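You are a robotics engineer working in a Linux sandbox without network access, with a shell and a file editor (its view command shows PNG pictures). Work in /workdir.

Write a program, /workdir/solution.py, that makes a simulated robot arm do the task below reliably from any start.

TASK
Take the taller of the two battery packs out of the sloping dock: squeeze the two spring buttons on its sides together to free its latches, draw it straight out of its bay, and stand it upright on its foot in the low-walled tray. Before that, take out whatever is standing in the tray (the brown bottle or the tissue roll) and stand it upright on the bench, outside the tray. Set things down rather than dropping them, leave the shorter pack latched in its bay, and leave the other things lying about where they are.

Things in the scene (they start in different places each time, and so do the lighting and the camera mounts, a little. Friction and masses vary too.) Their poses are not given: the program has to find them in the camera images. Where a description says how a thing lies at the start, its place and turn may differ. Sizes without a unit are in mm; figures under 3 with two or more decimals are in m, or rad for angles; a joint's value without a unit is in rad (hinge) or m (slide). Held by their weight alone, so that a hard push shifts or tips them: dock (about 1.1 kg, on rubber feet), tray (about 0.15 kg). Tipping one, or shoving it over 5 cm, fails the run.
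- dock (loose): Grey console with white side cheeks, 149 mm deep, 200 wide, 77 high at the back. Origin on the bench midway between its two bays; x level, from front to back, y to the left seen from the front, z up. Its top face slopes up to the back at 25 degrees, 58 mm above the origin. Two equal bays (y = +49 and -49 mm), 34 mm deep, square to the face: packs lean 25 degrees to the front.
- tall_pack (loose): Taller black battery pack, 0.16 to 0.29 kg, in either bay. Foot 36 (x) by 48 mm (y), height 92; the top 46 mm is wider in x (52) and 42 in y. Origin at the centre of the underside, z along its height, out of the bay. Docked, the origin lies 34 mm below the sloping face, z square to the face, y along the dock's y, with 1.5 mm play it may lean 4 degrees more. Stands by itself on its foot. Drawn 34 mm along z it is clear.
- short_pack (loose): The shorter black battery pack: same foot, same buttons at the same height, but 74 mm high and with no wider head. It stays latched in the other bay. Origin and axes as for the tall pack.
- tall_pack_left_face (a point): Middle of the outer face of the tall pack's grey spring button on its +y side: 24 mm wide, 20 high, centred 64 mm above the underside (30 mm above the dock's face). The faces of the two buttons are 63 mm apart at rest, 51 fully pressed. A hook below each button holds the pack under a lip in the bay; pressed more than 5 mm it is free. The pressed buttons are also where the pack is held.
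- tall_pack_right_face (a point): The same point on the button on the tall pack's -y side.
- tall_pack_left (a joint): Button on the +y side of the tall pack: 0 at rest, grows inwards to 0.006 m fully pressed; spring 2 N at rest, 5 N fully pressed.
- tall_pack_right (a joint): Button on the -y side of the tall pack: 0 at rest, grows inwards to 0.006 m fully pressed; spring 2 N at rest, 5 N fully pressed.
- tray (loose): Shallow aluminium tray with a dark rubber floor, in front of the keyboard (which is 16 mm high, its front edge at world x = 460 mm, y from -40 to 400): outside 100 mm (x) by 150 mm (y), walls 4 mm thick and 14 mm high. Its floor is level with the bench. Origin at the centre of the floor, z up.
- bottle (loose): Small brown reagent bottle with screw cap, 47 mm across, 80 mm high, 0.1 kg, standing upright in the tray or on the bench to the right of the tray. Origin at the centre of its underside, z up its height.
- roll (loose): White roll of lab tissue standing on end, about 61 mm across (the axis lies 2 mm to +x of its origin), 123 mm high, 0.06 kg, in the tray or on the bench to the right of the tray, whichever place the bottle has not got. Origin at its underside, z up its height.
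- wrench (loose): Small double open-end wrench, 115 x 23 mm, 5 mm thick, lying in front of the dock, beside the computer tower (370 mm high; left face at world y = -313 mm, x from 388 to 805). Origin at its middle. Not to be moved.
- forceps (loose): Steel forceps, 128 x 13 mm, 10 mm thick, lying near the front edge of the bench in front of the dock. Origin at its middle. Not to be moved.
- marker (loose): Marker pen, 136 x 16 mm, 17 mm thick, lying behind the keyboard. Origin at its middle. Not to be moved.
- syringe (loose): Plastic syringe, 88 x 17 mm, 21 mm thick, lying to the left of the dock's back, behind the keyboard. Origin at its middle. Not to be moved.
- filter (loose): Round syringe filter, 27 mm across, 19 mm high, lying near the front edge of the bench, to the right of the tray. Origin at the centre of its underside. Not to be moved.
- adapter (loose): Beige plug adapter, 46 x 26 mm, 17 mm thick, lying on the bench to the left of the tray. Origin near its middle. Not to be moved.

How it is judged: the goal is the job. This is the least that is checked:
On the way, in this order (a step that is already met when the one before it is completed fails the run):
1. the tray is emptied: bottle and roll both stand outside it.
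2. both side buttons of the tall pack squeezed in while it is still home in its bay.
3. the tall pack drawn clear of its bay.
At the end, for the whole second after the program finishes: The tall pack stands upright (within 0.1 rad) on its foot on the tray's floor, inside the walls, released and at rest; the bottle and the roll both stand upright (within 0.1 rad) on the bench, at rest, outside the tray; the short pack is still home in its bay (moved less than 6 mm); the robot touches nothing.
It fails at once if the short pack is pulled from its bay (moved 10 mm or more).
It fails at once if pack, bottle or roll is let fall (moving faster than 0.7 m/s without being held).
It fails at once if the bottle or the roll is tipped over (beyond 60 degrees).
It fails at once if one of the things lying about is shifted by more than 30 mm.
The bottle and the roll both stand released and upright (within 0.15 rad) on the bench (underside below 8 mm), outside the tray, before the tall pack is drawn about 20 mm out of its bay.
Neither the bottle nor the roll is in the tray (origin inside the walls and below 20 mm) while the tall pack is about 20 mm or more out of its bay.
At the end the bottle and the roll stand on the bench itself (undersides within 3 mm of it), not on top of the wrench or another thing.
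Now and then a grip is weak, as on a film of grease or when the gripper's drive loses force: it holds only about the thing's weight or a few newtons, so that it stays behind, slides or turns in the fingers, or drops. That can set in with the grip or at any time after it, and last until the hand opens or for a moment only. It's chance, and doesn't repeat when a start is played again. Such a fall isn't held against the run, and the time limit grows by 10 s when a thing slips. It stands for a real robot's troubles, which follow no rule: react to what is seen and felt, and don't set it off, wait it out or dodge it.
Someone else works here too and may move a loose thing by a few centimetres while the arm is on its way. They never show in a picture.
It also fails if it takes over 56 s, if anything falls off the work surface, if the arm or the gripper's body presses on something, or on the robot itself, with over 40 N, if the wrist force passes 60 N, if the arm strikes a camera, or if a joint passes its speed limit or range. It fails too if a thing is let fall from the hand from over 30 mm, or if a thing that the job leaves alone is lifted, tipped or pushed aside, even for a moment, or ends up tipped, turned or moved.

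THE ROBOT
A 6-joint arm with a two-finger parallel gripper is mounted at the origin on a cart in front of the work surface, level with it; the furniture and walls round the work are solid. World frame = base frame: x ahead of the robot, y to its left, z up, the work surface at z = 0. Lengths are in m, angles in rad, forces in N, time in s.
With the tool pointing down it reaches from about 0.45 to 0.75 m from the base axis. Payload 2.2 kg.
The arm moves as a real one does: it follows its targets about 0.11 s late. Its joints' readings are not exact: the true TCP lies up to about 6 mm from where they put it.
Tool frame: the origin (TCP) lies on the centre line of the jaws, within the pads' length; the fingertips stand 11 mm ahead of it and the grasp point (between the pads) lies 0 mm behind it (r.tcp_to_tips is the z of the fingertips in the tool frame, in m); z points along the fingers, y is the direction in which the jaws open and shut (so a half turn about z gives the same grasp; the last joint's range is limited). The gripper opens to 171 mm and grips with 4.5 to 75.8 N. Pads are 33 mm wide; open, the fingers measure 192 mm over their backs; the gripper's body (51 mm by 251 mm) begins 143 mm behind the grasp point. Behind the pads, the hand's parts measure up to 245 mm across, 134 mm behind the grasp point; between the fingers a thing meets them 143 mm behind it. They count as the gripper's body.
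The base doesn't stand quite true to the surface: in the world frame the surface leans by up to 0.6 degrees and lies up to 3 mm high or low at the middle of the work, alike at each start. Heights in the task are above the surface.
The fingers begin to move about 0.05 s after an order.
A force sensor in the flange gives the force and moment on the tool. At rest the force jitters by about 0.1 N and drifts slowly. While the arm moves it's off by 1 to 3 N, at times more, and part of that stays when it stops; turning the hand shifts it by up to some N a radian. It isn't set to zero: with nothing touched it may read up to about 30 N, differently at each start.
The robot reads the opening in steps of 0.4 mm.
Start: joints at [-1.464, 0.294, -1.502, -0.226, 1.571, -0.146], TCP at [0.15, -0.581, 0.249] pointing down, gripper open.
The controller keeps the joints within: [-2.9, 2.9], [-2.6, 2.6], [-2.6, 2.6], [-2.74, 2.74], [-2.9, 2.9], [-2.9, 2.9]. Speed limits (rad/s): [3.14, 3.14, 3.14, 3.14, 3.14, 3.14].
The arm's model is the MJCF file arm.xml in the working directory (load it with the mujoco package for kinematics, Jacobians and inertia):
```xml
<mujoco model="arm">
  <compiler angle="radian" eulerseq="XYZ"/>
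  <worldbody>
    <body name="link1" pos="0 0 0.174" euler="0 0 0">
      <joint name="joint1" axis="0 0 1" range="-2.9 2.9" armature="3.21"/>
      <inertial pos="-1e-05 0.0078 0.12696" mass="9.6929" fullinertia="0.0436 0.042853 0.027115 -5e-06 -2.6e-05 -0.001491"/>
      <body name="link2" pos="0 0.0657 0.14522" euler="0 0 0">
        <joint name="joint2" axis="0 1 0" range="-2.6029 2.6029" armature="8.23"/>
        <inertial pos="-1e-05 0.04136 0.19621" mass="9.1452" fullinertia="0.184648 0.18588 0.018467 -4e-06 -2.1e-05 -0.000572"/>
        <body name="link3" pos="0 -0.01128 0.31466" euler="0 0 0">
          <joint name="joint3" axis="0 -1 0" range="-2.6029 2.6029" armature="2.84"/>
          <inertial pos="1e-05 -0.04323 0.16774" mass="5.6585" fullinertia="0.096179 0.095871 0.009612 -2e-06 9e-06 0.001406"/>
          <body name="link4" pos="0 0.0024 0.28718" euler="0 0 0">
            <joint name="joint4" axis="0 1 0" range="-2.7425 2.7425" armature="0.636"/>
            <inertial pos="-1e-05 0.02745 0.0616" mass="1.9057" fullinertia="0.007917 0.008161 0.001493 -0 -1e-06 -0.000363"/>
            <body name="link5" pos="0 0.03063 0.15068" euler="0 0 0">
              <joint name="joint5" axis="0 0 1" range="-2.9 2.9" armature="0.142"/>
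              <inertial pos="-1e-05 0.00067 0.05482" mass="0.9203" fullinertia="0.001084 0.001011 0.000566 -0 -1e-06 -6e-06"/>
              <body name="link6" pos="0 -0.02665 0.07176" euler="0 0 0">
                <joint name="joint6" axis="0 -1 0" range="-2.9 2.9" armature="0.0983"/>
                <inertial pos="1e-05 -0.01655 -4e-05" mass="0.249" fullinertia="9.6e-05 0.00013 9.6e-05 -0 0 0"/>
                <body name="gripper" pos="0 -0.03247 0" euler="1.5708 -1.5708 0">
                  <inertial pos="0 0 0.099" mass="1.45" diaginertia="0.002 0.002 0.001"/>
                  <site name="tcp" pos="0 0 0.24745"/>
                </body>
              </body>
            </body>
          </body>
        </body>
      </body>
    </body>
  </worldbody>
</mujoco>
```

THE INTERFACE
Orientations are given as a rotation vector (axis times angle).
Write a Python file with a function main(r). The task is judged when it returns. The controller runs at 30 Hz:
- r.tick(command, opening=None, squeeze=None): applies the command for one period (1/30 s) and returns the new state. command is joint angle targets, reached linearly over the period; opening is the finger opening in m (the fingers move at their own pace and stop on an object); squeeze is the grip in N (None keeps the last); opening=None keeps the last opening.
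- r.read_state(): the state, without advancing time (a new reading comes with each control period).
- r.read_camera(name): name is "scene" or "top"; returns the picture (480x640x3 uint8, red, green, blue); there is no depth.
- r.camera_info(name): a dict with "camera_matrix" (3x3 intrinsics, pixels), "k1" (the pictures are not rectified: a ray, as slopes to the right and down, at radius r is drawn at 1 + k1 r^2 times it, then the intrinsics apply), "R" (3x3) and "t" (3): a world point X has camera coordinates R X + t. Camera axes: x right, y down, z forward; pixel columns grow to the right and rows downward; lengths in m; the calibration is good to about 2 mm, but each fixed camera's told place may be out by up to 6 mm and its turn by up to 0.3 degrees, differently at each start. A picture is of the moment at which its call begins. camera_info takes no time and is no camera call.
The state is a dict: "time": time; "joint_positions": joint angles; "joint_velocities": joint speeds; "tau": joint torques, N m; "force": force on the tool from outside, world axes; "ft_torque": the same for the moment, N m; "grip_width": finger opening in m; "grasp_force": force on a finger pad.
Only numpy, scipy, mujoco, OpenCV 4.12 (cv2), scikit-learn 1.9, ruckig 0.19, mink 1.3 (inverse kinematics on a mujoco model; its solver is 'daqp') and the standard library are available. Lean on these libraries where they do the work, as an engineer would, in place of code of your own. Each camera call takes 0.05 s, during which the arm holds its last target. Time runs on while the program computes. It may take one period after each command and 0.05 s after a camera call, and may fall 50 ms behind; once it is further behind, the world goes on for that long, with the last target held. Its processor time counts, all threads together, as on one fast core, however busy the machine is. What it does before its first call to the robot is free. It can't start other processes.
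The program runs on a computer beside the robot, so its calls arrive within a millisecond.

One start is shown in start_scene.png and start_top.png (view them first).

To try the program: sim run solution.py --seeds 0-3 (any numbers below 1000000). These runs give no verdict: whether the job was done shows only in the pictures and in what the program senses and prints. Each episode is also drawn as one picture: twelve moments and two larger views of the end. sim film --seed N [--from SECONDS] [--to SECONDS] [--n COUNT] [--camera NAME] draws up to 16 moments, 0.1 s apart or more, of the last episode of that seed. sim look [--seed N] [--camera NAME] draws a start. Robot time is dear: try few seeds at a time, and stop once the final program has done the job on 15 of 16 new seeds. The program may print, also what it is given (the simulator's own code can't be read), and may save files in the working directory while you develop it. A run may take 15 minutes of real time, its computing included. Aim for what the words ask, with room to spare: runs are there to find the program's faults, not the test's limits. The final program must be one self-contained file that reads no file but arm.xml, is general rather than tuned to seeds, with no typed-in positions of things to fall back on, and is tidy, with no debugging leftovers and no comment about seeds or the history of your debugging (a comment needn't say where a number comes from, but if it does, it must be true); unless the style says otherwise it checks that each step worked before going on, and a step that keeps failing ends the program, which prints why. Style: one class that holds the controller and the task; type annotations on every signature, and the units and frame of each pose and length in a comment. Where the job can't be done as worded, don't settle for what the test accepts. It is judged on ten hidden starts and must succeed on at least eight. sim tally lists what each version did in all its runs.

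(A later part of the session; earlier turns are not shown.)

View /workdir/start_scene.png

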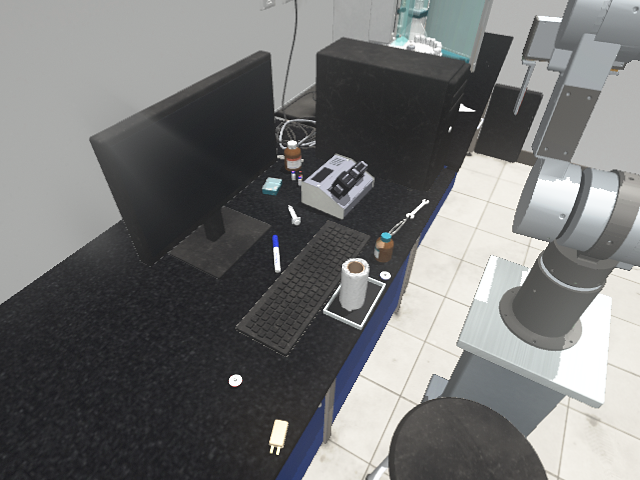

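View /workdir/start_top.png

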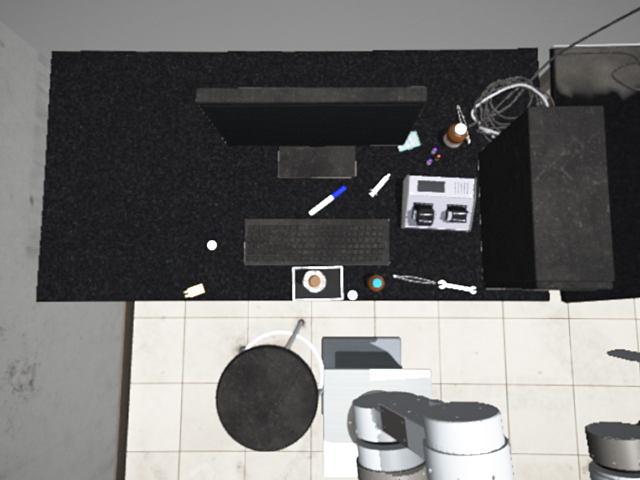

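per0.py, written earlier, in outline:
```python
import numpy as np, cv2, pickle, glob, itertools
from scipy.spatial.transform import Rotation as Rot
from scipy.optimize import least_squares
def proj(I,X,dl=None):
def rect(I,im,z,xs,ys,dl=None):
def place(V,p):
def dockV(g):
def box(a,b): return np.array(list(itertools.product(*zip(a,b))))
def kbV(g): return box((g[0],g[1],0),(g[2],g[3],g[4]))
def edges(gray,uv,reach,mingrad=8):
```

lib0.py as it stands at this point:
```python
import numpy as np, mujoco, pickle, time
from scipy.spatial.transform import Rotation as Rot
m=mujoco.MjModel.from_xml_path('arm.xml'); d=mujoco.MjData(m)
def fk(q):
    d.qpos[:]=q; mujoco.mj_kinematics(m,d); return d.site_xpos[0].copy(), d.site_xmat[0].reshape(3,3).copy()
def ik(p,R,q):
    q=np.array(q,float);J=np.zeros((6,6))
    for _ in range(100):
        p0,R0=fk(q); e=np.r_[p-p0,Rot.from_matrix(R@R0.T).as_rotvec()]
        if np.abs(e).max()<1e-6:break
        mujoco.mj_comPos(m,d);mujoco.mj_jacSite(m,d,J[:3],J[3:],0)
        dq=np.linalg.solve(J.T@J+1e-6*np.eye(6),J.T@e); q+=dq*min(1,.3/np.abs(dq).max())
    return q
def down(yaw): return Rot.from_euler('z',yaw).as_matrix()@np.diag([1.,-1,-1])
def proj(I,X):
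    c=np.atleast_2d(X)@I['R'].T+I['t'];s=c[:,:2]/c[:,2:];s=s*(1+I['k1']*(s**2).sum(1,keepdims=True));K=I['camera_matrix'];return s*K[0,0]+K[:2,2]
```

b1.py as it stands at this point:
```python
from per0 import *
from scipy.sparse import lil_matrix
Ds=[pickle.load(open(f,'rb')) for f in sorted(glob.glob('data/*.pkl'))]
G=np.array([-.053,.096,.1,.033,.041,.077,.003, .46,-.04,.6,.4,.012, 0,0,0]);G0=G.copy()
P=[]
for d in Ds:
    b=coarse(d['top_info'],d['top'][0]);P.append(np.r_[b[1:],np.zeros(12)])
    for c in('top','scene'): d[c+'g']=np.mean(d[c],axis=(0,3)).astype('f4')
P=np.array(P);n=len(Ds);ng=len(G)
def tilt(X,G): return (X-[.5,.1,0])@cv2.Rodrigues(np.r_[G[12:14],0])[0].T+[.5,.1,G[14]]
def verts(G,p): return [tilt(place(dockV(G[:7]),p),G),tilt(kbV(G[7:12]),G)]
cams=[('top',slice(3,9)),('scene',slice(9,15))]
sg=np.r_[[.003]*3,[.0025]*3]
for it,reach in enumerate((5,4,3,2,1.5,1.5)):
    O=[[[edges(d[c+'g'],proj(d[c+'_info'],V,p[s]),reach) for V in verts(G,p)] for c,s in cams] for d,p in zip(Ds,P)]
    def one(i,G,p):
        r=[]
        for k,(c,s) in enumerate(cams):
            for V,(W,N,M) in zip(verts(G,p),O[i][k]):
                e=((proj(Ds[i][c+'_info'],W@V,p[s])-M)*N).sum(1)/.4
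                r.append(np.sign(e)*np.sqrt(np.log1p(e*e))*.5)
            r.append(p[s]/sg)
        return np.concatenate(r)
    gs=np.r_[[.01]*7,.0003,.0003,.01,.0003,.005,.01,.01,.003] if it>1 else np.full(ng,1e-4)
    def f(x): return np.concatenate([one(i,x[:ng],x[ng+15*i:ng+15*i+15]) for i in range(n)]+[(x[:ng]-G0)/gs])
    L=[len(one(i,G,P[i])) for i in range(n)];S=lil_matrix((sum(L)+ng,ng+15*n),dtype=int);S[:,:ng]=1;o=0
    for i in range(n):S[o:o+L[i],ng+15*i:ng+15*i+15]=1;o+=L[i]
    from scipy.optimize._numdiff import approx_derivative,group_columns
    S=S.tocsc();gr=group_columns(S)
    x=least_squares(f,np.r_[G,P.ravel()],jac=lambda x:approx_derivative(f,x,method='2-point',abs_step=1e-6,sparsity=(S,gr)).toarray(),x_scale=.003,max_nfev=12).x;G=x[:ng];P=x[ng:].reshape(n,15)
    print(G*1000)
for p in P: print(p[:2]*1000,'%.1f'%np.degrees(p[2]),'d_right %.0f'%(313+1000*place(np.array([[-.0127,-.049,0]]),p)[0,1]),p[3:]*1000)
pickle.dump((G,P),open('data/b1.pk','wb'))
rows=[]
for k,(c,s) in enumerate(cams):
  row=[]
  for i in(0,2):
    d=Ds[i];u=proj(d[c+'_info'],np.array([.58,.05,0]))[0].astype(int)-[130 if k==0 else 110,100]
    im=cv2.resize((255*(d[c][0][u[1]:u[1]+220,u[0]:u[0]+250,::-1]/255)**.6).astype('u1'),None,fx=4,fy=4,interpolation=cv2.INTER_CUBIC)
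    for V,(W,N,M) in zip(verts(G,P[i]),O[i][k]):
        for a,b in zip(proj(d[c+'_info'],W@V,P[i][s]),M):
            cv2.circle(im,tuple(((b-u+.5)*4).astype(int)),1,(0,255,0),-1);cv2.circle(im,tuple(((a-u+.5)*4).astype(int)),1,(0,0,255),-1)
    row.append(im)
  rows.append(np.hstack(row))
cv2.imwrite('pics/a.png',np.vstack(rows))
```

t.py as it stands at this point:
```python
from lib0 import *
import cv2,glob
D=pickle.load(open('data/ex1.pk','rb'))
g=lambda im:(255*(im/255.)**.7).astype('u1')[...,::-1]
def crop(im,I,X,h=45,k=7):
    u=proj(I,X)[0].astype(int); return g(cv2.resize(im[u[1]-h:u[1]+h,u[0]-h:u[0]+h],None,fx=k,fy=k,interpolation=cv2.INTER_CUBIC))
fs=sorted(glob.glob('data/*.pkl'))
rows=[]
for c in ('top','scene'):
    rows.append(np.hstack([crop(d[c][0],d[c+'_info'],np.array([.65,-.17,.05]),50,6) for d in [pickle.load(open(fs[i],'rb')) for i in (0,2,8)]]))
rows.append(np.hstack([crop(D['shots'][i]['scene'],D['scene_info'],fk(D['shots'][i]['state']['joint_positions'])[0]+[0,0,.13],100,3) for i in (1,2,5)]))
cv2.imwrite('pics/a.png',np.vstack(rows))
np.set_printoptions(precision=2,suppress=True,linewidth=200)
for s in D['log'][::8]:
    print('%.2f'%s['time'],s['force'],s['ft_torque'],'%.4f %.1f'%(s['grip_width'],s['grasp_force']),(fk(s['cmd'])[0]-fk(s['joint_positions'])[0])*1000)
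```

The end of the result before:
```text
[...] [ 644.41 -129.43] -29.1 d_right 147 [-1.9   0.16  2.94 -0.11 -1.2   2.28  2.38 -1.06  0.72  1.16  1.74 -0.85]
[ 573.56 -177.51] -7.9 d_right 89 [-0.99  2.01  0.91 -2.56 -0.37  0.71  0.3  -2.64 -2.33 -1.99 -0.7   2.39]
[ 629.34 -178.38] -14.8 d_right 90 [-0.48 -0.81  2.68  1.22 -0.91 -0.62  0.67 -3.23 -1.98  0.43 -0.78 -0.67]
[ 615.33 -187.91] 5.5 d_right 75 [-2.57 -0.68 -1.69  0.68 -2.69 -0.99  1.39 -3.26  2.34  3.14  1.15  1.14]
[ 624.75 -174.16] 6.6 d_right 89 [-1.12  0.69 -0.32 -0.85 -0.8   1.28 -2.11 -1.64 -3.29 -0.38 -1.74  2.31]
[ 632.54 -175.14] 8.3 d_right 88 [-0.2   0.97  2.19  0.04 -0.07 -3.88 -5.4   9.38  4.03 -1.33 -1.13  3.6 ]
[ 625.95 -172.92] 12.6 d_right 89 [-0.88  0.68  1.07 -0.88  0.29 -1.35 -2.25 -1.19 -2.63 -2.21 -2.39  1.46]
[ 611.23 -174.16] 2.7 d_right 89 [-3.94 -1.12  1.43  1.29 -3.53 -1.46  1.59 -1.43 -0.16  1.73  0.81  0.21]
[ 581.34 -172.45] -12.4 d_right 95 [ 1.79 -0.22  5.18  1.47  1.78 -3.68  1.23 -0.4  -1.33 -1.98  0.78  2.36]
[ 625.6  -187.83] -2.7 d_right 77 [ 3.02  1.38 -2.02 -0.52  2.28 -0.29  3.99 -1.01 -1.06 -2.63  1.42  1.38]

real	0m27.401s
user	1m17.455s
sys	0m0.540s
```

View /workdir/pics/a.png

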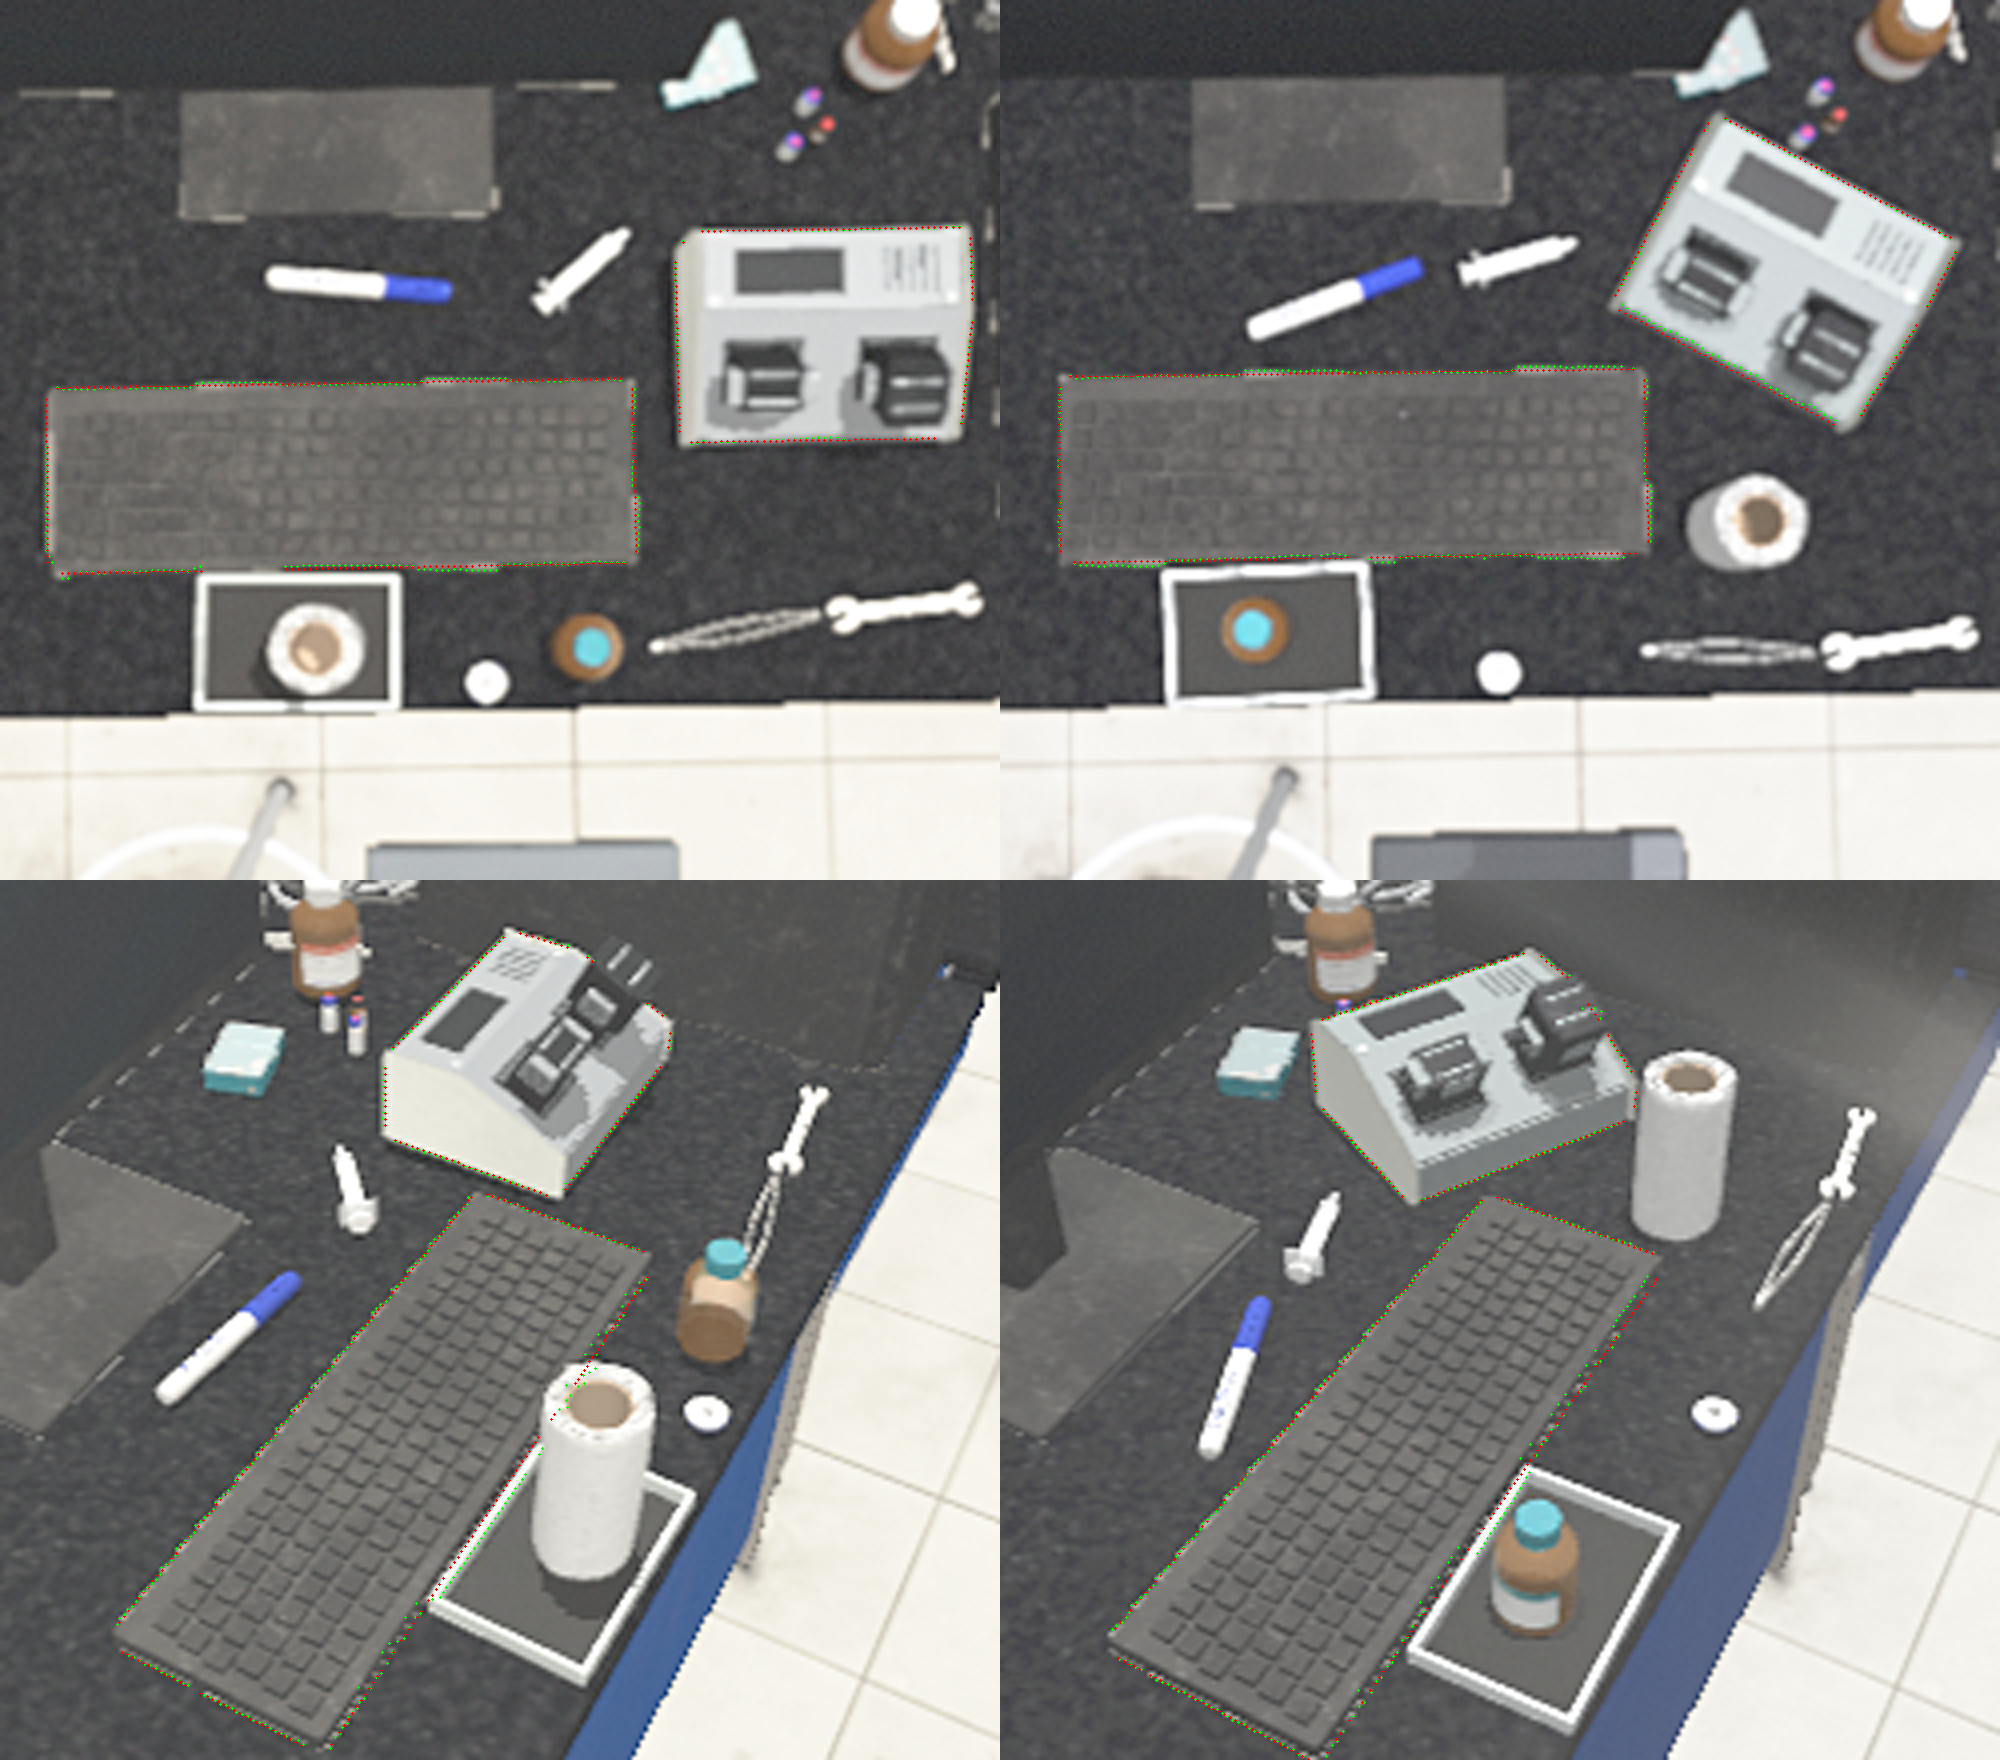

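```bash
cd /workdir; sed -i 's/def kbV(g): .*/def kbV(g): return np.array([(x,y,g[4]) for x in (g[0],g[2]) for y in (g[1],g[3])])/' per0.py; python b1.py | tail -13
cat > b2.py <<'E'
from per0 import *
from lib0 import fk
G,P=pickle.load(open('data/b1.pk','rb'));p=P[1];D=pickle.load(open('data/ex1.pk','rb'))
cams=[('top',slice(3,9)),('scene',slice(9,15))]
S=D['shots'][1:];n=len(S)
F=[fk(s['state']['joint_positions']) for s in S]
H=np.array([.0255,.1255,-.143,-.223,.0165,.0105,0,0]);H0=H.copy()
def verts(H,i,o):
    w=S[i]['state']['grip_width']/2;pp,R=F[i];R=cv2.Rodrigues(o[3:])[0]@R
    B=[box((-H[0],-H[1],H[2]),(H[0],H[1],H[3]))]+[box((-H[4],s*w,.011),(H[4],s*(w+H[5]),-.1)) for s in(-1,1)]
    return [b@R.T+pp+o[:3] for b in B]
X=np.zeros((n,6))
for it,reach in enumerate((4,3,2,1.5,1.5)):
    O=[[[edges(S[i][c].mean(2).astype('f4'),proj(D[c+'_info'],V,p[s]),reach,20) for V in verts(H,i,X[i])[:1 if c=='top' else 3]] for c,s in cams] for i in range(n)]
    def f(x):
        H=x[:8];r=[(H-H0)/np.array([.002,.002,.002,.01,.002,.002,1,1])]
        for i in range(n):
            o=x[8+6*i:14+6*i];r.append(o/.004)
            for k,(c,s) in enumerate(cams):
                for V,(W,N,M) in zip(verts(H,i,o),O[i][k]):
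                    e=((proj(D[c+'_info'],W@V,p[s])-M)*N).sum(1)/.4 if len(W) else np.zeros(0)
                    r.append(np.sign(e)*np.sqrt(np.log1p(e*e))*.5)
        return np.concatenate(r)
    x=least_squares(f,np.r_[H,X.ravel()],x_scale=.003,max_nfev=15).x;H=x[:8];X=x[8:].reshape(n,6);print(H*1000)
for i in range(n):print(F[i][0],X[i]*1000)
rows=[]
for k,(c,s) in enumerate(cams):
  row=[]
  for i in(0,4,5):
    u=proj(D[c+'_info'],F[i][0]+[0,0,.1])[0].astype(int)-[80,100];u=np.maximum(u,0)
    im=cv2.resize((255*(S[i][c][u[1]:u[1]+200,u[0]:u[0]+160,::-1]/255)**.8).astype('u1'),None,fx=4,fy=4,interpolation=cv2.INTER_CUBIC)
    for V,(W,N,M) in zip(verts(H,i,X[i]),O[i][k]):
        for a,b in zip(proj(D[c+'_info'],W@V,p[s]),M):
            cv2.circle(im,tuple(((b-u+.5)*4).astype(int)),1,(0,255,0),-1);cv2.circle(im,tuple(((a-u+.5)*4).astype(int)),1,(0,0,255),-1)
    row.append(im)
  rows.append(np.hstack(row))
cv2.imwrite('pics/a.png',np.vstack(rows))
E
python b2.py
```

View /workdir/pics/a.png

```text
[-49.19  97.09 100.92  33.32  36.21  72.71  -1.94 460.2  -39.94 598.78 399.95  13.01  -7.26  -4.48  -0.36]
[ 599.5  -178.59] -0.3 d_right 85 [ 1.81 -3.6  -3.32  3.48  1.12  0.64 -4.04  2.42  2.96  2.27 -0.89  0.75]
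[ 636.9 -182.8] -0.7 d_right 81 [-1.46  0.04 -4.45 -0.04 -1.97 -1.92  1.16  1.82  0.64  0.49  0.56 -4.27]
[ 643.96 -129.29] -29.3 d_right 147 [-1.66  0.06  1.56 -0.16 -1.2   2.61  0.79  0.35  2.01  1.3   1.1  -1.73]
[ 572.99 -177.35] -8.0 d_right 89 [-0.83  1.95 -0.04 -2.6  -0.25  1.51 -1.52 -1.09 -0.96 -1.67 -1.09  1.43]
[ 629.26 -178.36] -14.9 d_right 91 [-0.21 -0.9   1.7   1.27 -0.78 -0.78 -1.11 -1.76 -0.86  0.85 -1.41 -1.95]
[ 614.86 -188.04] 5.4 d_right 75 [-2.31 -0.75 -2.57  0.68 -2.63 -0.28 -0.43 -2.25  3.66  3.19  0.79  0.13]
[ 624.35 -174.33] 6.5 d_right 89 [-0.85  0.65 -1.12 -0.85 -0.79  1.85 -4.14 -0.35 -1.58 -0.55 -1.93  1.5 ]
[ 631.8 -176.5] 8.2 d_right 86 [-0.32  0.71  3.06  0.14 -0.01 -2.24 -2.88 -0.12 -0.9  -1.89 -1.66  2.44]
[ 625.81 -172.89] 12.5 d_right 90 [-0.39  0.7  -0.19 -0.81  0.25 -1.32 -3.47  0.13 -1.69 -1.87 -2.97  0.63]
[ 611.02 -174.16] 2.6 d_right 89 [-3.57 -1.15  0.46  1.33 -3.51 -1.24  0.52 -0.08  0.79  2.    0.3  -0.36]
[ 580.81 -172.28] -12.5 d_right 96 [ 2.04 -0.24  4.02  1.47  1.79 -3.12  0.39  1.22 -0.34 -1.65  0.32  2.17]
[ 624.94 -188.12] -2.8 d_right 77 [ 3.22  1.28 -2.62 -0.55  2.35  0.99  1.67 -0.05  0.55 -2.91  1.53  0.57]
[  26.75  120.95 -143.5  -229.7    15.45   12.27   -0.      0.  ]
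[  26.61  120.34 -143.1  -232.17   15.56   11.86   -0.      0.  ]
[  26.65  119.82 -142.82 -231.87   15.52   11.86    0.     -0.  ]
[  26.67  119.78 -142.71 -231.89   15.46   12.04   -0.      0.  ]
[  26.67  119.76 -142.77 -231.97   15.45   12.07   -0.     -0.  ]
[0.5  0.15 0.2 ] [ 2.71 -7.22 -9.74  0.66  1.39 -1.23]
[0.5  0.15 0.2 ] [-4.37  3.61  2.41 -2.77 -0.4   0.45]
[0.5  0.15 0.2 ] [-4.43  3.8   1.12 -2.42 -0.05 -0.31]
[0.5  0.15 0.2 ] [-5.    3.58  1.63 -3.69  2.08 -0.52]
[0.5  0.35 0.2 ] [-5.4   4.35  5.64 -1.6   0.75 -2.99]
[ 0.55 -0.12  0.2 ] [-7.91 -0.15  8.14 -0.74  4.    1.06]
[ 0.55 -0.1   0.2 ] [ 0.74 -4.81 -1.72 -1.09  4.5  -3.07]
```

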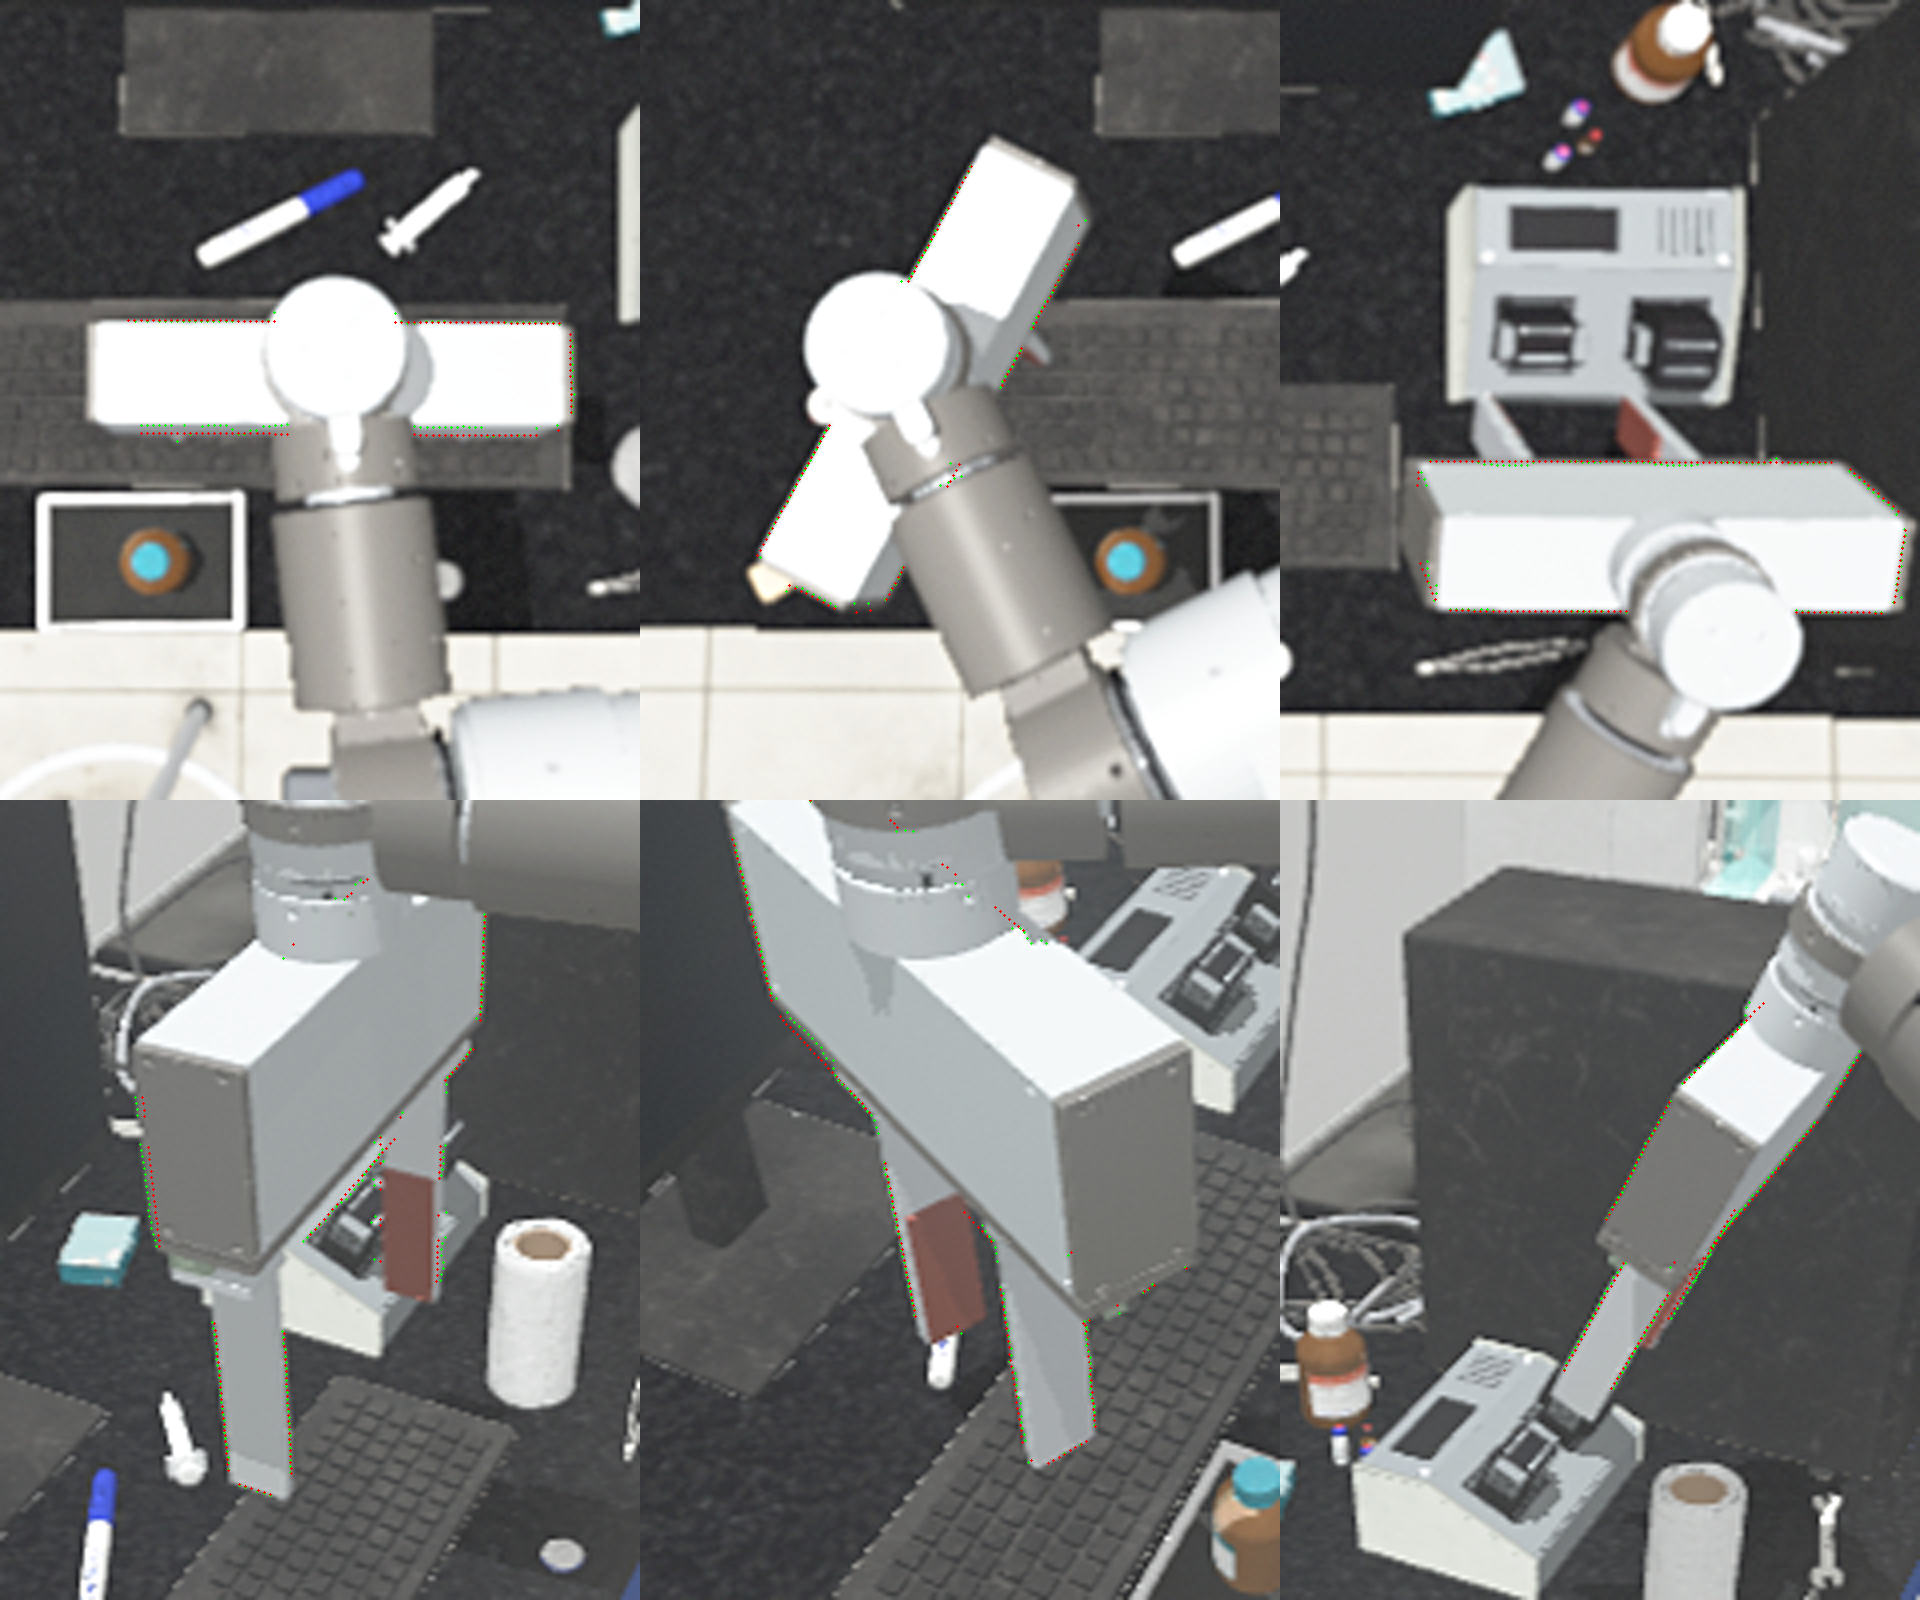

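```bash
cd /workdir; sed -i "s/S\[i\]\[c\].mean(2).astype('f4')/(100*np.log(np.clip(S[i][c].max(2),35,170))).astype('f4')/; s/enumerate((4,3,2,1.5,1.5))/enumerate((5,4,3,2.5,2,2,1.5))/; s/H=np.array(\[.0255,.1255,-.143,-.223/H=np.array([.0255,.1255,-.143,-.23/" b2.py; python b2.py
```

View /workdir/pics/a.png

```text
[  26.33  123.6  -149.61 -247.63   15.62   13.03   -0.     -0.  ]
[  26.4   123.38 -149.49 -246.18   15.65   12.84   -0.     -0.  ]
[  26.56  123.49 -152.17 -245.42   15.48   13.33   -0.      0.  ]
[  26.93  122.69 -155.46 -243.     15.42   13.47   -0.     -0.  ]
[  27.    122.58 -155.44 -242.72   15.39   13.55    0.      0.  ]
[  26.98  122.67 -155.43 -242.75   15.37   13.62    0.     -0.  ]
[  27.    122.21 -155.15 -242.49   15.38   13.56   -0.      0.  ]
[0.5  0.15 0.2 ] [ 0.06 -3.42 -1.01 -0.18  4.09 -0.69]
[0.5  0.15 0.2 ] [-3.62  2.28  2.8  -2.58  3.54 -0.04]
[0.5  0.15 0.2 ] [-3.86  2.73  2.73 -0.98  4.1  -1.18]
[0.5  0.15 0.2 ] [-4.25  2.6   2.63 -1.66  5.73 -1.17]
[0.5  0.35 0.2 ] [-3.69  1.98  4.03  2.86  3.91 -1.28]
[ 0.55 -0.12  0.2 ] [-2.73  2.77 -0.83 -2.71 -0.18  5.08]
[ 0.55 -0.1   0.2 ] [-0.78 -2.   -1.16  2.4   3.5  -2.29]
```

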